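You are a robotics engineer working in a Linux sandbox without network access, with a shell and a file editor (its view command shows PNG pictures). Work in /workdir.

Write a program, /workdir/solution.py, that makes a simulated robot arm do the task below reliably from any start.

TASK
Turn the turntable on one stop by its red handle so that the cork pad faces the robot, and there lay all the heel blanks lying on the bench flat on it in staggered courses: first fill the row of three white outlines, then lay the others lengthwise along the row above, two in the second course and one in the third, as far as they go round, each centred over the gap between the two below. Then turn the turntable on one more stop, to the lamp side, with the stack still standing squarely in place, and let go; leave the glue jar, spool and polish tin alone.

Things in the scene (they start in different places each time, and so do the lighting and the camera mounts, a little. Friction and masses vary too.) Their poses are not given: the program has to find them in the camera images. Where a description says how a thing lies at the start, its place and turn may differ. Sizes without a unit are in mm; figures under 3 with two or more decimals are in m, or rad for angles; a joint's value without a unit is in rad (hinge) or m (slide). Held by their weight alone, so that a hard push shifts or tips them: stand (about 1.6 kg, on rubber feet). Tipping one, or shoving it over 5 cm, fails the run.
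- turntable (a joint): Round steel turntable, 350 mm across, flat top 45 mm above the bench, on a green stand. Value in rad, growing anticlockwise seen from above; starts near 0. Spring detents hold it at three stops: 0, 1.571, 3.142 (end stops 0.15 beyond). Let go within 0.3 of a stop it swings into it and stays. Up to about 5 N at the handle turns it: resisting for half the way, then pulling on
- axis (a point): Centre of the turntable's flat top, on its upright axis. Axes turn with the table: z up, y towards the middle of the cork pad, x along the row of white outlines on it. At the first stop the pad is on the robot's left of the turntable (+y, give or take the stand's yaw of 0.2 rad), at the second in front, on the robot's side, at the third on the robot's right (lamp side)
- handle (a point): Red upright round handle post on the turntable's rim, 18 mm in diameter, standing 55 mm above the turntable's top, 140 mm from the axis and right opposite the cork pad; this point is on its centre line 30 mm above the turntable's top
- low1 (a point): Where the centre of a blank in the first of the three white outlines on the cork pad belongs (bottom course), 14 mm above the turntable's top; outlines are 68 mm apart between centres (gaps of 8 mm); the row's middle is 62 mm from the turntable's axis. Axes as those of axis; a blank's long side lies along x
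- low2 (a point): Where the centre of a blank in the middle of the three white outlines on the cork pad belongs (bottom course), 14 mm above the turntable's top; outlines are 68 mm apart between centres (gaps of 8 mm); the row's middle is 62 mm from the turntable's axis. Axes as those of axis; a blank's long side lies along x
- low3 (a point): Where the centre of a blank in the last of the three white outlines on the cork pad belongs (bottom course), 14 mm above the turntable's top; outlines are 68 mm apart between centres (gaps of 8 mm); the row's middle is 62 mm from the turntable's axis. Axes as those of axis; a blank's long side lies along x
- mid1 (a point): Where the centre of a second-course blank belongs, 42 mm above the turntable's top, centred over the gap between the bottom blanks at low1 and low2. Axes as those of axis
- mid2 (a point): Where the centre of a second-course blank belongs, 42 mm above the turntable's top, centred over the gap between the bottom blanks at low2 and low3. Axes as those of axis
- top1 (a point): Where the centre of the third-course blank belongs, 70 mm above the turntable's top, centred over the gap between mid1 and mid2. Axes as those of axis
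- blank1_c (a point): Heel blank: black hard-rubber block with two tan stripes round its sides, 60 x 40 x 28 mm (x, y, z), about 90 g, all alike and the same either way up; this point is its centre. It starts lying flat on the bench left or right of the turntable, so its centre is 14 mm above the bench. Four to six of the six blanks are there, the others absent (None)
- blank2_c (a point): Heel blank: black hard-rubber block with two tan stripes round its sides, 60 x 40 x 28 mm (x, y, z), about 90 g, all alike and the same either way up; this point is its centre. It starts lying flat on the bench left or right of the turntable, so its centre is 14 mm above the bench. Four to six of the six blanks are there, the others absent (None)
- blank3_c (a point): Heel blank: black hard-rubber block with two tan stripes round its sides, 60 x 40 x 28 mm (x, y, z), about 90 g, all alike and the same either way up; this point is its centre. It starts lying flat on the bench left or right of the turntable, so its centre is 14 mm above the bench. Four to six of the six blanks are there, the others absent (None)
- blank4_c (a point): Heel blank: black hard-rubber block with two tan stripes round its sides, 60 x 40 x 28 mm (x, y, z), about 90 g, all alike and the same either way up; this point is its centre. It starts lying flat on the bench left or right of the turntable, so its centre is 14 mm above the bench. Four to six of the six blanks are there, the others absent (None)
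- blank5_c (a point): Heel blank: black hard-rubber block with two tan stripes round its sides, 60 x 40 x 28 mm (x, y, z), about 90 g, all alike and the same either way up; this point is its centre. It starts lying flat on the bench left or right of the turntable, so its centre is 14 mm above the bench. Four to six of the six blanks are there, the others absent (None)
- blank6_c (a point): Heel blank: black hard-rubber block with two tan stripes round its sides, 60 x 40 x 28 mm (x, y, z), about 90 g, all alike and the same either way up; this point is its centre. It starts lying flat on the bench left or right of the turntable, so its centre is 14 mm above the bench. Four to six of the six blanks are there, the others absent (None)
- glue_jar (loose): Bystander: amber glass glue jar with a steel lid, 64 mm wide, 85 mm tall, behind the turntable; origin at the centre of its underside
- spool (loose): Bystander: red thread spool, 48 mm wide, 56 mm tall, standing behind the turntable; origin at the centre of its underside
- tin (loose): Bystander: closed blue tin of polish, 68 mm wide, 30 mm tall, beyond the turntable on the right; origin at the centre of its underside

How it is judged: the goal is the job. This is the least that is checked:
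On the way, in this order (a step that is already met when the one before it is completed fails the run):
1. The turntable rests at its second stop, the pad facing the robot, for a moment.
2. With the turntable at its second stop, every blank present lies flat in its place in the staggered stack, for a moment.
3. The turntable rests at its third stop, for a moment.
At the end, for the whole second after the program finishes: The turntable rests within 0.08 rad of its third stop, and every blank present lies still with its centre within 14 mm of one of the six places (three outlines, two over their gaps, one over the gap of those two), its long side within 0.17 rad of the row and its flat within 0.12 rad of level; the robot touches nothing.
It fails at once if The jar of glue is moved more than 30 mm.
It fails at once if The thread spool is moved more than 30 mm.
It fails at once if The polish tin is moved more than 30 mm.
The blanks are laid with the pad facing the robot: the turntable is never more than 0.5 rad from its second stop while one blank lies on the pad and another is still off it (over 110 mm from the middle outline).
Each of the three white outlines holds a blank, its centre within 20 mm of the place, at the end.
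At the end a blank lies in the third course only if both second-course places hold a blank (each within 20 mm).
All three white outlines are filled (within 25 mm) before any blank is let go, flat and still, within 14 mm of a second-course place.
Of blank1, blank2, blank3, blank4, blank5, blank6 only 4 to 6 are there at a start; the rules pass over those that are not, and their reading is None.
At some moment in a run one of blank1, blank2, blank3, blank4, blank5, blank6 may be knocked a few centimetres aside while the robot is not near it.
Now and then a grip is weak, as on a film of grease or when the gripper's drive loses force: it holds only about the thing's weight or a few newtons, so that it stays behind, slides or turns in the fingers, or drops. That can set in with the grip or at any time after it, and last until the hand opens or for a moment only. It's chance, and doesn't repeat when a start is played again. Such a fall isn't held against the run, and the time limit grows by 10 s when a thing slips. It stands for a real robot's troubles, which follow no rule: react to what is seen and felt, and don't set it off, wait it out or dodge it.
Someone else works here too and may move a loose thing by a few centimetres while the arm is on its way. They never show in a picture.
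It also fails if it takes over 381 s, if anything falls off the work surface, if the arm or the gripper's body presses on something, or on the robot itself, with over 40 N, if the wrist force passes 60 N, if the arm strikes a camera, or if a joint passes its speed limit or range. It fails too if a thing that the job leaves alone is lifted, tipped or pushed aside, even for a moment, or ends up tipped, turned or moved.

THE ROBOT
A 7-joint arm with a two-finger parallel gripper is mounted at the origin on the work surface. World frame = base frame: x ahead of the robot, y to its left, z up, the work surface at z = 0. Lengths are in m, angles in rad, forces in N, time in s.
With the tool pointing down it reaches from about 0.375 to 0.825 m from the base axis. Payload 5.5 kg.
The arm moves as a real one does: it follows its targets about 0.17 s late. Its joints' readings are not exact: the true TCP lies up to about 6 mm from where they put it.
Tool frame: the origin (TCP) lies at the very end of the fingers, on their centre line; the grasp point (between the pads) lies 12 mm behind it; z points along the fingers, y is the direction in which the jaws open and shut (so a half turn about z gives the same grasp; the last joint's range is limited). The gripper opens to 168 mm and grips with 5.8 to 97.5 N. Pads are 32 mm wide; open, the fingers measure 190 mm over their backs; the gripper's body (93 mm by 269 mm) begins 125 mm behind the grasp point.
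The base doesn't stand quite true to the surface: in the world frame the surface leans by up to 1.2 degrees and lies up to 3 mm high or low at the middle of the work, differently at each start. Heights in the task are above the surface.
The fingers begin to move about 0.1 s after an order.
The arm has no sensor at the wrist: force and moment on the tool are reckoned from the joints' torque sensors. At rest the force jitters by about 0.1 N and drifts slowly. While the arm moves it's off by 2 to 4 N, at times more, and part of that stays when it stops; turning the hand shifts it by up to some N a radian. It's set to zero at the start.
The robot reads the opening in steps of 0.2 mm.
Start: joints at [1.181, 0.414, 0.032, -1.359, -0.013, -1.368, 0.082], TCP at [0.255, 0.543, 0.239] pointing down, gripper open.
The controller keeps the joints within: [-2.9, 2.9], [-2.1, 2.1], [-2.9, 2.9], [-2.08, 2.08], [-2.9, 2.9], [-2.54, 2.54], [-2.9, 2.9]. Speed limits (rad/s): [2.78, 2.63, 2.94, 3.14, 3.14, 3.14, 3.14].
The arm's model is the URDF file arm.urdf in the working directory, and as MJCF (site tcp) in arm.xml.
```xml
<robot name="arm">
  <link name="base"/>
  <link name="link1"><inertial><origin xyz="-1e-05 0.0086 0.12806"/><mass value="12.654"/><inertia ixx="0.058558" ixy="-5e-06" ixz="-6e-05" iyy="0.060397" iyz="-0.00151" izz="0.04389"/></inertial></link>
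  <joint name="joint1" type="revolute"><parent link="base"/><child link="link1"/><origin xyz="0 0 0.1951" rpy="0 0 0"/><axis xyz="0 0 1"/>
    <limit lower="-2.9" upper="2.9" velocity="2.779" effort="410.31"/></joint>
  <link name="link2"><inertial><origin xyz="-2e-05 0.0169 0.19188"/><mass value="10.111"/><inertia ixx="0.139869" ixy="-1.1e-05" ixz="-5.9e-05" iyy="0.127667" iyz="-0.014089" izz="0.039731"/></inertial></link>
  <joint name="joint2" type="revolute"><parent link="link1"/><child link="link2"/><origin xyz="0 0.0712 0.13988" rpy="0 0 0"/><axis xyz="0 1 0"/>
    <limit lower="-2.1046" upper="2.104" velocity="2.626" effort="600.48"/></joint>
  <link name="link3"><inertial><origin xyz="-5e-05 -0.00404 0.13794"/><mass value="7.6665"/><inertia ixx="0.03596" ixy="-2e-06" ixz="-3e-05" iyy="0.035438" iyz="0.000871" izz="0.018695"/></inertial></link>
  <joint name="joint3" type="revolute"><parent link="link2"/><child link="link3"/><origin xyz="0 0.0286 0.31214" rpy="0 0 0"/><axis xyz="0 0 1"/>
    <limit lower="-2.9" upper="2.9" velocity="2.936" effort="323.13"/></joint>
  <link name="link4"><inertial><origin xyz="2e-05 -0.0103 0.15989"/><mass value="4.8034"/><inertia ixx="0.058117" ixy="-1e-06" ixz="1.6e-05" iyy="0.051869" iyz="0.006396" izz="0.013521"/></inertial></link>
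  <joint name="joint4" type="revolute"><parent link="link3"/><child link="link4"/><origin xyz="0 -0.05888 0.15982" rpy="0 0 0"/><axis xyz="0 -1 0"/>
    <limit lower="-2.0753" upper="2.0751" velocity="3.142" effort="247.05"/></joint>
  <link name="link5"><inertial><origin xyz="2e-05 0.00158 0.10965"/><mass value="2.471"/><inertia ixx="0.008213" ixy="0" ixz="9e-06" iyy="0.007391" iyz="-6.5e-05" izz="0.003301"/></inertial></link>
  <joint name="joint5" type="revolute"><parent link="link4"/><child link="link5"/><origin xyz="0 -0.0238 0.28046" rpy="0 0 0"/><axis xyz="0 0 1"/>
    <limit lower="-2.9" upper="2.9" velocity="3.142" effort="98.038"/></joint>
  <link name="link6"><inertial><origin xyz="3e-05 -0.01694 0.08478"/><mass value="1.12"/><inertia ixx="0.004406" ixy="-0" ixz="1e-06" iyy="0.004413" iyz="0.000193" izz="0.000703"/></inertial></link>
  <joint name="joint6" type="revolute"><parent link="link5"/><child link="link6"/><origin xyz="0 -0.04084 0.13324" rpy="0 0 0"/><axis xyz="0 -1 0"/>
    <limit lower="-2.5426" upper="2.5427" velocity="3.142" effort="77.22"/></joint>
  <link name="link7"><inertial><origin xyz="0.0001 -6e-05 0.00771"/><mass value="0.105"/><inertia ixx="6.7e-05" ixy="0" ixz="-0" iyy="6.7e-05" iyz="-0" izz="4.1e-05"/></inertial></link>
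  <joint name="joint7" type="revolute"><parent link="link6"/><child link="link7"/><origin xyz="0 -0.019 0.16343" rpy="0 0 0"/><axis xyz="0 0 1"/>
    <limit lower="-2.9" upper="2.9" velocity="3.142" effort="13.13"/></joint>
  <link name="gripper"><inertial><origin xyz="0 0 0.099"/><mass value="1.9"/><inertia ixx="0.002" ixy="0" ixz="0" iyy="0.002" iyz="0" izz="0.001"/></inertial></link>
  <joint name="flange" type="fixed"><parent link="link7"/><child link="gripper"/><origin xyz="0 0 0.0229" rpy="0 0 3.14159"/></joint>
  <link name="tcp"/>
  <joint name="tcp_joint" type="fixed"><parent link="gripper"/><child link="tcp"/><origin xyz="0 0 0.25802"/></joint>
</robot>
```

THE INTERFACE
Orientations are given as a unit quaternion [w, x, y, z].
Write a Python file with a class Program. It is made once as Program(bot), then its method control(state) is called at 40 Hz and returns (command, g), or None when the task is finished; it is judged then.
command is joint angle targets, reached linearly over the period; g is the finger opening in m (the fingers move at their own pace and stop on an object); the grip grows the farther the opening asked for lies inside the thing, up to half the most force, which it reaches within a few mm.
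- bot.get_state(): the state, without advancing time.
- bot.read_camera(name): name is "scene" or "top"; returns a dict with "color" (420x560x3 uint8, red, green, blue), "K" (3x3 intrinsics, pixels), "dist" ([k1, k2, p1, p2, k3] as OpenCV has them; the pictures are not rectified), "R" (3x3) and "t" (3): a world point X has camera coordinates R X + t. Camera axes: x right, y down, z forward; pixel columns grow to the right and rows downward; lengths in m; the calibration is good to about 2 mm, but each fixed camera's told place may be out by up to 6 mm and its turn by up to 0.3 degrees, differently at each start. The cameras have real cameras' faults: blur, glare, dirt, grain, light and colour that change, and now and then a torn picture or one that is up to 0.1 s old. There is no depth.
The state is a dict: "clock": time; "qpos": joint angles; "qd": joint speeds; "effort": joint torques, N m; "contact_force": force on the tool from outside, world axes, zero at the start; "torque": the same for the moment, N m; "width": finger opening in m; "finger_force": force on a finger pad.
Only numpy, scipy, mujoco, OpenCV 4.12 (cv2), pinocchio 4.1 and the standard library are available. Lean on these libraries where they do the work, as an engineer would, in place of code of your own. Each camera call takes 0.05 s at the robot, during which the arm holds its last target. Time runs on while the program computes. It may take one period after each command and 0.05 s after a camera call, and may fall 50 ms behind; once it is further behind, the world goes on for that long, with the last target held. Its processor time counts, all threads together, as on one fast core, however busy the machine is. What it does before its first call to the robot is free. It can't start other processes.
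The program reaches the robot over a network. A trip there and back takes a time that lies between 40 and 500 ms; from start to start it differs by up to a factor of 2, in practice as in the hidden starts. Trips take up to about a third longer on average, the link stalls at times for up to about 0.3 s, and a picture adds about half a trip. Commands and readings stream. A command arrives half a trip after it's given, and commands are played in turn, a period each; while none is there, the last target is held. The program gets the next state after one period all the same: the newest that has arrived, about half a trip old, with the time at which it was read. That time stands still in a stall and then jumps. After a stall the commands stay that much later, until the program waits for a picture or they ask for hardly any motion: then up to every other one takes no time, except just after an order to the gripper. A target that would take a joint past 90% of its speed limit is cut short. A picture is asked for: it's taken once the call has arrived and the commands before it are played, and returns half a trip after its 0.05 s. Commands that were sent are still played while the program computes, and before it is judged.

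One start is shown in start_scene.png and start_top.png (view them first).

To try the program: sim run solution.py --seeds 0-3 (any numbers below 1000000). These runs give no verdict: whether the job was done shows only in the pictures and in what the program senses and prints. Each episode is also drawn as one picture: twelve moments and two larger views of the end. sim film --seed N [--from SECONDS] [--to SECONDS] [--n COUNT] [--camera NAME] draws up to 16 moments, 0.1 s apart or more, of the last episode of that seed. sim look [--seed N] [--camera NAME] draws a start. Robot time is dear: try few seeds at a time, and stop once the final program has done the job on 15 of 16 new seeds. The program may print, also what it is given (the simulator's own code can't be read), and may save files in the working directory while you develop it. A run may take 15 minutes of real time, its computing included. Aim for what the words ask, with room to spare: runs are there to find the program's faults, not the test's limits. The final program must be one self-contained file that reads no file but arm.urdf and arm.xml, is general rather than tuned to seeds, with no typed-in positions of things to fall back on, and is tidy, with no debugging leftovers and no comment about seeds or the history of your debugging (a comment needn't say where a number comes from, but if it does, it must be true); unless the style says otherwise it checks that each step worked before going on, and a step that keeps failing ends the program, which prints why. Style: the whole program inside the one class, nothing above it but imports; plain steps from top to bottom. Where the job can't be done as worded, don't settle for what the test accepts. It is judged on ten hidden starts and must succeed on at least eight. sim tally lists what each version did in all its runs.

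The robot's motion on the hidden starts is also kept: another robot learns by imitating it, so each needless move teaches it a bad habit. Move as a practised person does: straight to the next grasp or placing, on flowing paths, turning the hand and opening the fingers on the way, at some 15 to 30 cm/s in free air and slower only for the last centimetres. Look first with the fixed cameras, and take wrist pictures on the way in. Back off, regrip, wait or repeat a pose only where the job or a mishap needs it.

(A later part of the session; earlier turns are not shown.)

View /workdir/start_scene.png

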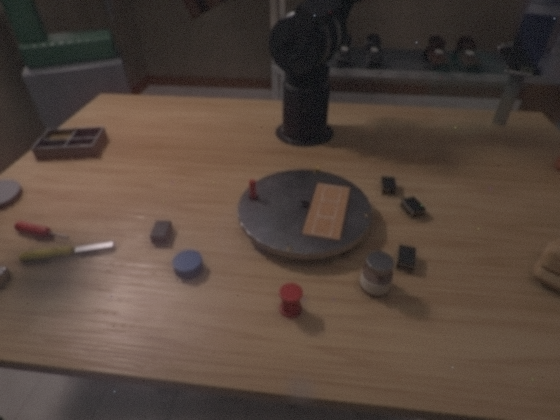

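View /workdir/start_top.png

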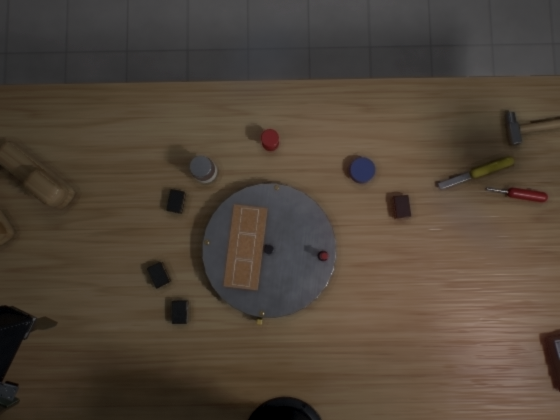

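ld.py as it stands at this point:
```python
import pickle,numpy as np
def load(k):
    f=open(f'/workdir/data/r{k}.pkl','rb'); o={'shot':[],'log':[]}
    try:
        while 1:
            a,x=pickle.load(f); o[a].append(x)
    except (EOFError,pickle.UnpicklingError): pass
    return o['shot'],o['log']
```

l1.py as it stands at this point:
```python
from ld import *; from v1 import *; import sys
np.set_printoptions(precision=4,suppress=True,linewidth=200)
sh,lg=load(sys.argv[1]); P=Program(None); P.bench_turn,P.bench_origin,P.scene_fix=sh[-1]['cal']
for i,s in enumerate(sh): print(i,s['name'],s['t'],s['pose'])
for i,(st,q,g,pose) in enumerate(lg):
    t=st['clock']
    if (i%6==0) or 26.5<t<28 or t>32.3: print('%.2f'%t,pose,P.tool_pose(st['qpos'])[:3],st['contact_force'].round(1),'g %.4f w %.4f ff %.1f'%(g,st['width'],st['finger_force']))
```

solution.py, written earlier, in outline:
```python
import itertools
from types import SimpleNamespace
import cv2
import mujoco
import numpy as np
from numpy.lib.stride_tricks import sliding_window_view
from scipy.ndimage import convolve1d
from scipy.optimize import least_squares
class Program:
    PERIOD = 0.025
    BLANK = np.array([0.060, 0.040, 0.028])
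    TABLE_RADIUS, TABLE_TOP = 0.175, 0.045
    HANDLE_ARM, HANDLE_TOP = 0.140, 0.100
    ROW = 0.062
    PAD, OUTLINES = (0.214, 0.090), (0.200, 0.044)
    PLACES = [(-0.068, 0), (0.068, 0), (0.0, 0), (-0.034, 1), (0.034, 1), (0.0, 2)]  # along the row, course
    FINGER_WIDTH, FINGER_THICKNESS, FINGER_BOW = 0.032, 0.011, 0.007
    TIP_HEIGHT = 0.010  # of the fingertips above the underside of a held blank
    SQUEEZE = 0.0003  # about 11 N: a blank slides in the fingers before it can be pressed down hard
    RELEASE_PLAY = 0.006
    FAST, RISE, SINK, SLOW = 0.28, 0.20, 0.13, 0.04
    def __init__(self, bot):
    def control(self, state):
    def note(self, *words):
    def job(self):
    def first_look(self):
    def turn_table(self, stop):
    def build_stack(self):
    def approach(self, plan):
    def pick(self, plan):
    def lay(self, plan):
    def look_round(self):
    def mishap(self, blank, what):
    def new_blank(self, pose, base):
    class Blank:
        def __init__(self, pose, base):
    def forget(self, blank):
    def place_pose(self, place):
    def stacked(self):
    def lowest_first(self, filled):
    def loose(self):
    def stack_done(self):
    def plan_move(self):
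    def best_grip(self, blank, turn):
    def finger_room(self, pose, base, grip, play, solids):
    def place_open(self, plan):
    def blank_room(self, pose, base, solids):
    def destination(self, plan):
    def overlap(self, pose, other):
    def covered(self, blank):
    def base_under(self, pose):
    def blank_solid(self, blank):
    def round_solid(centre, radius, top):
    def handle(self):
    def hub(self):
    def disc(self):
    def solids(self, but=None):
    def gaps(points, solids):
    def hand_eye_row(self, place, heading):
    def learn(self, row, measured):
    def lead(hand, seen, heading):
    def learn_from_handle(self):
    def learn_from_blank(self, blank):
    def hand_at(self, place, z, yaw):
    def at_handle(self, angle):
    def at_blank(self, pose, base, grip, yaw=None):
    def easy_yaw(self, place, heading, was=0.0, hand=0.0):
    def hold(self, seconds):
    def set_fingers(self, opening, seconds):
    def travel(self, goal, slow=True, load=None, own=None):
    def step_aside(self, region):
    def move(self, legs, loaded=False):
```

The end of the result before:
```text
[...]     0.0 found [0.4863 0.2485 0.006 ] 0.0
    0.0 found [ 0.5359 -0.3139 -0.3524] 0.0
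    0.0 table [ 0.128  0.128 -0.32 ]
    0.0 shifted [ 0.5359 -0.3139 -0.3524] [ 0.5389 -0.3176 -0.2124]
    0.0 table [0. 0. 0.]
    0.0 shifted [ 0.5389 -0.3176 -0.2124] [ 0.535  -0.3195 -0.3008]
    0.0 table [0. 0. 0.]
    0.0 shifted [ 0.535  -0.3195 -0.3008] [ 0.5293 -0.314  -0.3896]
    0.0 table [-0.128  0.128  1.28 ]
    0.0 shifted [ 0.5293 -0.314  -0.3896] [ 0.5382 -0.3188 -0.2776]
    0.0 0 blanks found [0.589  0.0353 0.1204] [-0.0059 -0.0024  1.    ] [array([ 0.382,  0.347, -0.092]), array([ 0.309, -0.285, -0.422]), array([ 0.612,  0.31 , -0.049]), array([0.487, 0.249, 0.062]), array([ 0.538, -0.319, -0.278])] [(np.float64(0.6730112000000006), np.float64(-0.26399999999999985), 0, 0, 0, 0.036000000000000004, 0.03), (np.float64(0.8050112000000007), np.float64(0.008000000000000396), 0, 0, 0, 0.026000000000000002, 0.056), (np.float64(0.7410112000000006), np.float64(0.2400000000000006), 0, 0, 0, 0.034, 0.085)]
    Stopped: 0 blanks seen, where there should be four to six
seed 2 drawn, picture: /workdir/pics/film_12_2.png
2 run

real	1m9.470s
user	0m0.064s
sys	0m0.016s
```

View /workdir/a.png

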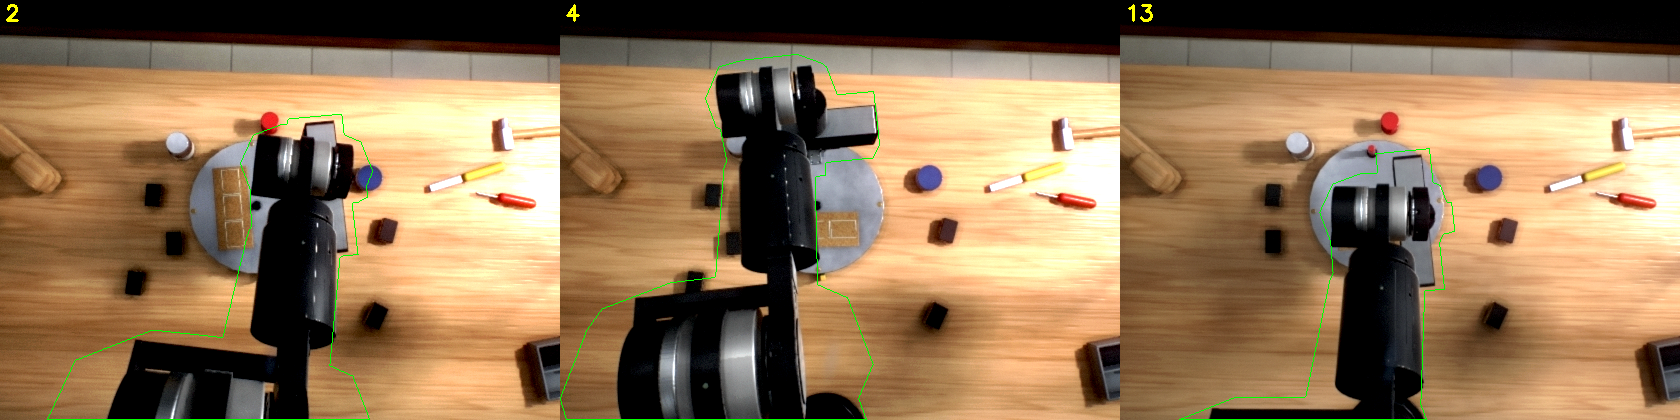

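```bash
cd /workdir; cat > zm.py <<'E'
from ld import *; from solution import *; import sys
sh,lg=load(sys.argv[1]); ims=[]; P=Program(None); cx,cy,z,h=map(float,sys.argv[3].split(','))
print([(i,s['name'][0],round(s['t'],1)) for i,s in enumerate(sh)])
for i in map(int,sys.argv[2].split(',')):
    s=sh[i]; P.bench_turn,P.bench_origin,P.scene_fix=sh[-1]['cal']; P.q=s['q']; P.opening=s['opening']; v=P.view(s['name'],s['shot'])
    g=P.grid(np.linspace(cx+h,cx-h,400),np.linspace(cy+h,cy-h,400),z)
    c=s['shot']['color'][...,::-1].astype('f'); im=P.sample(v,(c*140/c.mean()),g).clip(0,255).astype('uint8')
    cv2.drawContours(im,cv2.findContours(np.isnan(P.sample(v,v.veil,g)).astype('uint8'),cv2.RETR_LIST,cv2.CHAIN_APPROX_NONE)[0],-1,(0,255,0))
    r=P.sample(v,v.rubber,g); r=cv2.applyColorMap(((r-np.percentile(r,5))*200).clip(0,255).astype('uint8'),cv2.COLORMAP_TURBO)
    cv2.putText(im,str(i),(5,20),0,.7,(0,255,255),2); ims.append(np.vstack([im,r]))
cv2.imwrite(sys.argv[4] if len(sys.argv)>4 else 'a.png',np.hstack(ims))
E
python zm.py 0.5815 0,2,3,4,5 .536,-.314,.028,.08 b.png; python zm.py 0.5883 12,15,18,19,20 .46,0,.073,.15
```

View /workdir/b.png

View /workdir/a.png

```text
[(0, 't', 0.2), (1, 's', 0.5), (2, 't', 1.0), (3, 't', 1.4), (4, 't', 1.7), (5, 't', 2.0), (6, 's', 2.5)]
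[(0, 't', 0.1), (1, 's', 0.4), (2, 't', 0.9), (3, 't', 5.1), (4, 't', 7.4), (5, 's', 9.6), (6, 's', 9.8), (7, 't', 10.9), (8, 't', 11.1), (9, 's', 11.3), (10, 's', 12.2), (11, 't', 13.5), (12, 't', 15.7), (13, 's', 17.9), (14, 't', 19.4), (15, 't', 21.7), (16, 's', 23.8), (17, 't', 25.1), (18, 't', 27.8), (19, 's', 29.7), (20, 't', 31.0), (21, 't', 31.2), (22, 't', 31.5), (23, 's', 31.7), (24, 's', 33.8)]
```

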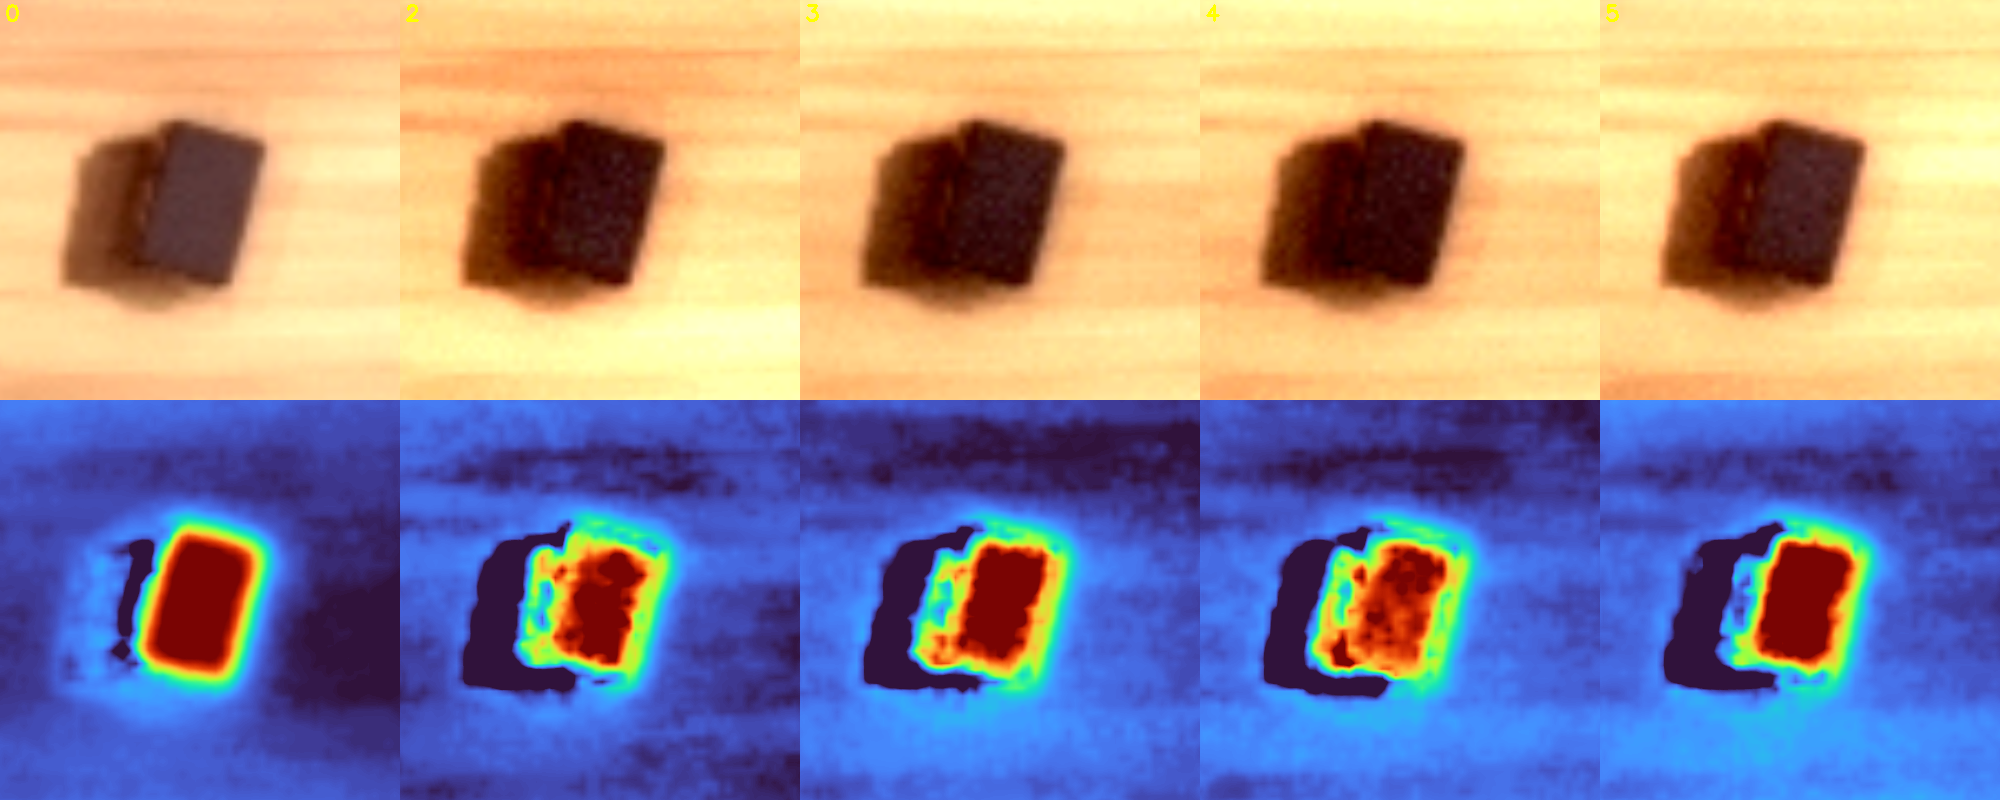

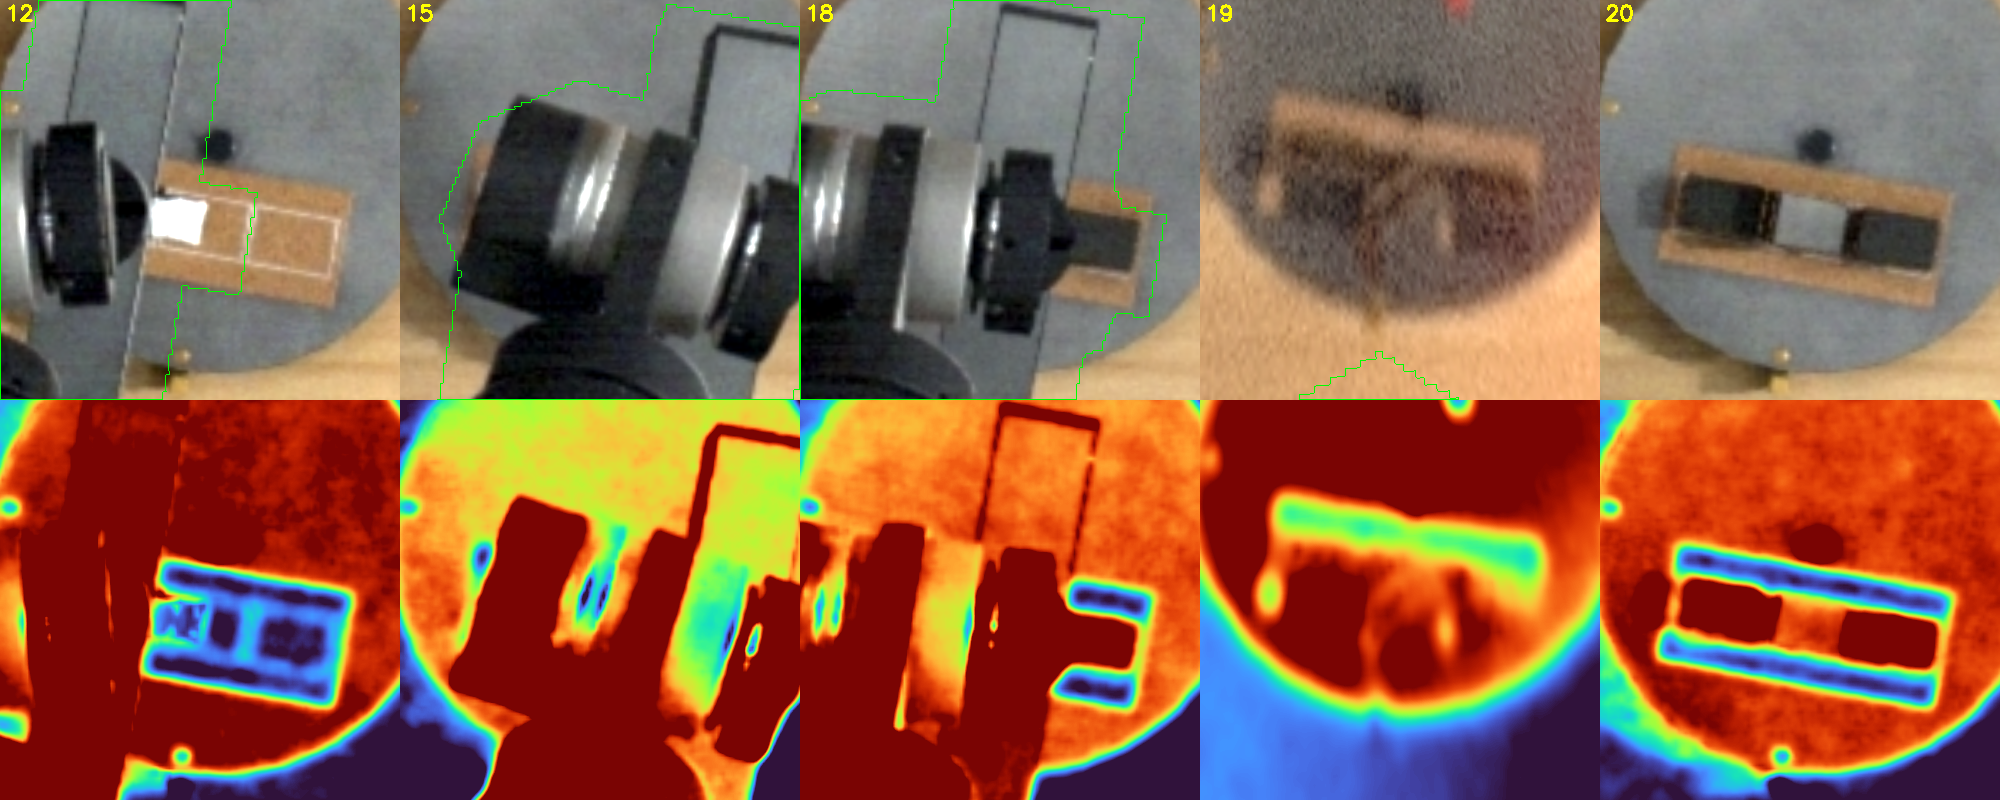

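```bash
cd /workdir; cat > l1.py <<'E'
from ld import *; from solution import *; import sys
np.set_printoptions(precision=4,suppress=True,linewidth=200)
sh,lg=load(sys.argv[1]); P=Program(None); P.bench_turn,P.bench_origin,P.scene_fix=sh[-1]['cal']
a,b,k=map(float,sys.argv[2:5])
for i,(st,q,g,pose) in enumerate(lg):
    t=st['clock']
    if i%int(k)==0 and a<t<b: print('%.2f'%t,pose,P.tool_pose(st['qpos']),'q3 %.2f'%q[2],st['contact_force'].round(1),'g %.4f w %.4f ff %.1f'%(g,st['width'],st['finger_force']))
E
python l1.py 0.5883 23.8 28.6 4; sim film --seed 2 --from 26.9 --to 29 --n 4; python zm.py 0.5883 14,17,20,21 .44,0,.073,.125
```

View /workdir/a.png

```text
23.88 [ 0.5464  0.2712  0.074  -0.1828] [ 0.5459  0.2713  0.0769 -0.1869] q3 0.00 [-2.8 -2.7  1.1] g 0.0660 w 0.0661 ff 0.0
23.98 [ 0.5464  0.2712  0.0689 -0.1828] [ 0.5462  0.2713  0.0767 -0.1839] q3 0.00 [-2.8 -2.4  1. ] g 0.0660 w 0.0661 ff 0.0
24.07 [ 0.5464  0.2712  0.0585 -0.1828] [ 0.546   0.2718  0.076  -0.1822] q3 0.00 [-2.4 -2.   1.7] g 0.0660 w 0.0661 ff 0.0
24.17 [ 0.5464  0.2712  0.0458 -0.1828] [ 0.5453  0.2718  0.0743 -0.1815] q3 0.00 [-3.1 -2.3  1.8] g 0.0660 w 0.0661 ff 0.0
24.24 [ 0.5464  0.2712  0.033  -0.1828] [ 0.547   0.2728  0.0713 -0.1813] q3 0.00 [-1.3 -1.2  2.6] g 0.0660 w 0.0661 ff 0.0
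24.38 [ 0.5464  0.2712  0.0222 -0.1828] [ 0.5473  0.2728  0.0579 -0.1812] q3 0.00 [-1.2 -2.6  0.6] g 0.0660 w 0.0661 ff 0.0
24.48 [ 0.5464  0.2712  0.0152 -0.1828] [ 0.5457  0.2716  0.0466 -0.1813] q3 0.00 [-1.9 -2.3  0.3] g 0.0660 w 0.0661 ff 0.0
24.57 [ 0.5464  0.2712  0.0116 -0.1828] [ 0.5462  0.2714  0.036  -0.1818] q3 0.00 [-1.6 -2.4  1. ] g 0.0660 w 0.0661 ff 0.0
24.68 [ 0.5464  0.2712  0.0102 -0.1828] [ 0.5462  0.271   0.0255 -0.1821] q3 0.00 [-1.2 -3.1  0.4] g 0.0660 w 0.0661 ff 0.0
24.77 [ 0.5464  0.2712  0.01   -0.1828] [ 0.5459  0.2706  0.0174 -0.1823] q3 0.00 [-2.5 -2.5 -0.1] g 0.0660 w 0.0661 ff 0.0
24.88 [ 0.5464  0.2712  0.01   -0.1828] [ 0.546   0.2706  0.0128 -0.1823] q3 0.00 [-2.  -3.1  0.7] g 0.0397 w 0.0661 ff 0.0
25.18 [ 0.5464  0.2712  0.01   -0.1828] [ 0.547   0.2711  0.0107 -0.1822] q3 0.00 [-1.8 -3.   0.6] g 0.0397 w 0.0437 ff 0.0
25.28 [ 0.5464  0.2712  0.0103 -0.1828] [ 0.5469  0.2711  0.0107 -0.1822] q3 -0.00 [-2.  -4.2  1.4] g 0.0397 w 0.0402 ff 0.6
25.38 [ 0.5464  0.2711  0.0144 -0.1834] [ 0.5469  0.271   0.0106 -0.1823] q3 -0.00 [-2.8 -4.2 11.2] g 0.0397 w 0.0400 ff 11.1
25.48 [ 0.5453  0.2684  0.0261 -0.199 ] [ 0.5469  0.271   0.0106 -0.1823] q3 -0.00 [-3.  -4.3 11.4] g 0.0397 w 0.0400 ff 11.1
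25.58 [ 0.5411  0.2581  0.0431 -0.2583] [ 0.5469  0.271   0.0106 -0.1823] q3 -0.02 [-2.8 -4.2 10.9] g 0.0397 w 0.0400 ff 11.1
25.68 [ 0.5338  0.2401  0.0603 -0.3618] [ 0.5445  0.2701  0.0129 -0.185 ] q3 -0.04 [-1.6 -3.  -3.1] g 0.0397 w 0.0400 ff 11.1
25.78 [ 0.5251  0.2186  0.0753 -0.4856] [ 0.5411  0.2683  0.0244 -0.2129] q3 -0.07 [-1.3  0.2 -2.6] g 0.0397 w 0.0400 ff 11.0
25.88 [ 0.5157  0.1953  0.0868 -0.6196] [ 0.5397  0.2589  0.0428 -0.2789] q3 -0.11 [-1.  -0.3 -0.2] g 0.0397 w 0.0400 ff 11.0
25.98 [ 0.5058  0.1708  0.0957 -0.7606] [ 0.534   0.2409  0.0606 -0.3787] q3 -0.14 [-1.   0.  -0.1] g 0.0397 w 0.0400 ff 11.0
26.08 [ 0.4957  0.1459  0.1029 -0.904 ] [ 0.5261  0.2194  0.0755 -0.4984] q3 -0.18 [-2.  -1.6 -1.2] g 0.0397 w 0.0400 ff 11.0
26.18 [ 0.4855  0.1206  0.107  -1.05  ] [ 0.5171  0.1961  0.0871 -0.6302] q3 -0.21 [-3.1 -1.6  0.2] g 0.0397 w 0.0400 ff 11.0
26.27 [ 0.475   0.0947  0.108  -1.1986] [ 0.5082  0.1736  0.0955 -0.7572] q3 -0.25 [-3.2 -1.3 -2.1] g 0.0397 w 0.0400 ff 11.0
26.38 [ 0.4645  0.0688  0.108  -1.3479] [ 0.4975  0.1465  0.103  -0.9117] q3 -0.28 [-3.9 -1.3 -1. ] g 0.0397 w 0.0400 ff 11.0
26.48 [ 0.4541  0.0429  0.108  -1.497 ] [ 0.4857  0.1206  0.1068 -1.0575] q3 -0.32 [-3.1 -0.9 -1. ] g 0.0397 w 0.0400 ff 11.0
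26.58 [ 0.4445  0.0193  0.1068 -1.6327] [ 0.4741  0.0946  0.1081 -1.2054] q3 -0.35 [-4.4 -1.9 -1.4] g 0.0397 w 0.0400 ff 11.0
26.68 [ 0.4385  0.0043  0.1013 -1.719 ] [ 0.4635  0.0687  0.1083 -1.3541] q3 -0.37 [-4.  -1.3 -0.3] g 0.0397 w 0.0400 ff 11.0
26.78 [ 0.4365 -0.0005  0.0907 -1.7467] [ 0.4534  0.0433  0.1081 -1.4986] q3 -0.38 [-4.7 -0.5  0.4] g 0.0397 w 0.0400 ff 11.0
26.88 [ 0.4364 -0.0008  0.078  -1.7486] [ 0.4452  0.0216  0.1061 -1.6195] q3 -0.38 [-4.6 -2.5  0.7] g 0.0397 w 0.0400 ff 11.1
26.98 [ 0.4364 -0.0008  0.067  -1.7486] [ 0.4407  0.0083  0.1012 -1.6954] q3 -0.38 [-4.8 -1.   0.2] g 0.0397 w 0.0400 ff 11.1
27.08 [ 0.4364 -0.0008  0.0596 -1.7486] [ 0.4393  0.0033  0.0914 -1.7287] q3 -0.38 [-4.4 -0.6 -0.3] g 0.0397 w 0.0400 ff 11.1
27.18 [ 0.4364 -0.0008  0.0558 -1.7486] [ 0.438   0.0016  0.0782 -1.7418] q3 -0.38 [-1.5 -3.1  4.9] g 0.0397 w 0.0400 ff 11.0
27.28 [ 0.4364 -0.0008  0.0543 -1.7486] [ 0.4372  0.0006  0.0668 -1.7454] q3 -0.38 [-0.8 -2.1  3.5] g 0.0397 w 0.0400 ff 11.1
27.38 [ 0.4364 -0.0008  0.054  -1.7486] [ 0.4367  0.0001  0.0597 -1.7462] q3 -0.38 [-2.4  0.7 15.5] g 0.0397 w 0.0400 ff 11.2
27.48 [ 0.4364 -0.0008  0.054  -1.7486] [ 0.4368  0.0002  0.0561 -1.7466] q3 -0.38 [-3.1 -0.7 16.6] g 0.0397 w 0.0400 ff 11.1
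27.78 [ 0.4364 -0.0008  0.0543 -1.7486] [ 0.4366  0.0004  0.0538 -1.7471] q3 -0.38 [-3.5 -0.3  1.4] g 0.0660 w 0.0435 ff 0.0
27.88 [ 0.4364 -0.0008  0.0584 -1.7486] [ 0.4357  0.0003  0.0533 -1.7474] q3 -0.38 [-4.3 -0.5  0.4] g 0.0660 w 0.0510 ff 0.0
27.98 [ 0.4364 -0.0006  0.0704 -1.7475] [ 0.4357  0.0002  0.0533 -1.7475] q3 -0.38 [-3.9 -0.1  0.5] g 0.0660 w 0.0528 ff 0.0
28.08 [ 0.4364  0.0035  0.0859 -1.7243] [ 0.4357 -0.0002  0.0535 -1.7483] q3 -0.38 [-3.7  0.3 -0.4] g 0.0660 w 0.0637 ff 0.0
28.18 [ 0.4365  0.0181  0.0955 -1.6418] [ 0.4326 -0.0014  0.0576 -1.7503] q3 -0.36 [-4.6  0.1 -1.5] g 0.0660 w 0.0657 ff 0.0
28.28 [ 0.4367  0.0427  0.0979 -1.5026] [ 0.4331 -0.0022  0.0705 -1.7451] q3 -0.33 [-4.6 -1.1 -1.1] g 0.0660 w 0.0659 ff 0.0
28.36 [ 0.437   0.0705  0.098  -1.345 ] [ 0.4357 -0.0001  0.0826 -1.7253] q3 -0.29 [-3.5 -2.8  1.2] g 0.0660 w 0.0661 ff 0.0
28.48 [ 0.4372  0.0985  0.098  -1.1867] [ 0.4387  0.0195  0.0958 -1.6169] q3 -0.25 [-2.3 -0.9  0.6] g 0.0660 w 0.0661 ff 0.0
28.57 [ 0.4374  0.1265  0.0977 -1.0285] [ 0.4389  0.0392  0.0989 -1.5236] q3 -0.22 [-3.1 -0.  -0.1] g 0.0660 w 0.0661 ff 0.0
picture: /workdir/pics/part_4_2.png
[(0, 't', 0.1), (1, 's', 0.4), (2, 't', 0.9), (3, 't', 5.1), (4, 't', 7.4), (5, 's', 9.6), (6, 's', 9.8), (7, 't', 10.9), (8, 't', 11.1), (9, 's', 11.3), (10, 's', 12.2), (11, 't', 13.5), (12, 't', 15.7), (13, 's', 17.9), (14, 't', 19.4), (15, 't', 21.7), (16, 's', 23.8), (17, 't', 25.1), (18, 't', 27.8), (19, 's', 29.7), (20, 't', 31.0), (21, 't', 31.2), (22, 't', 31.5), (23, 's', 31.7), (24, 's', 33.8)]
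```

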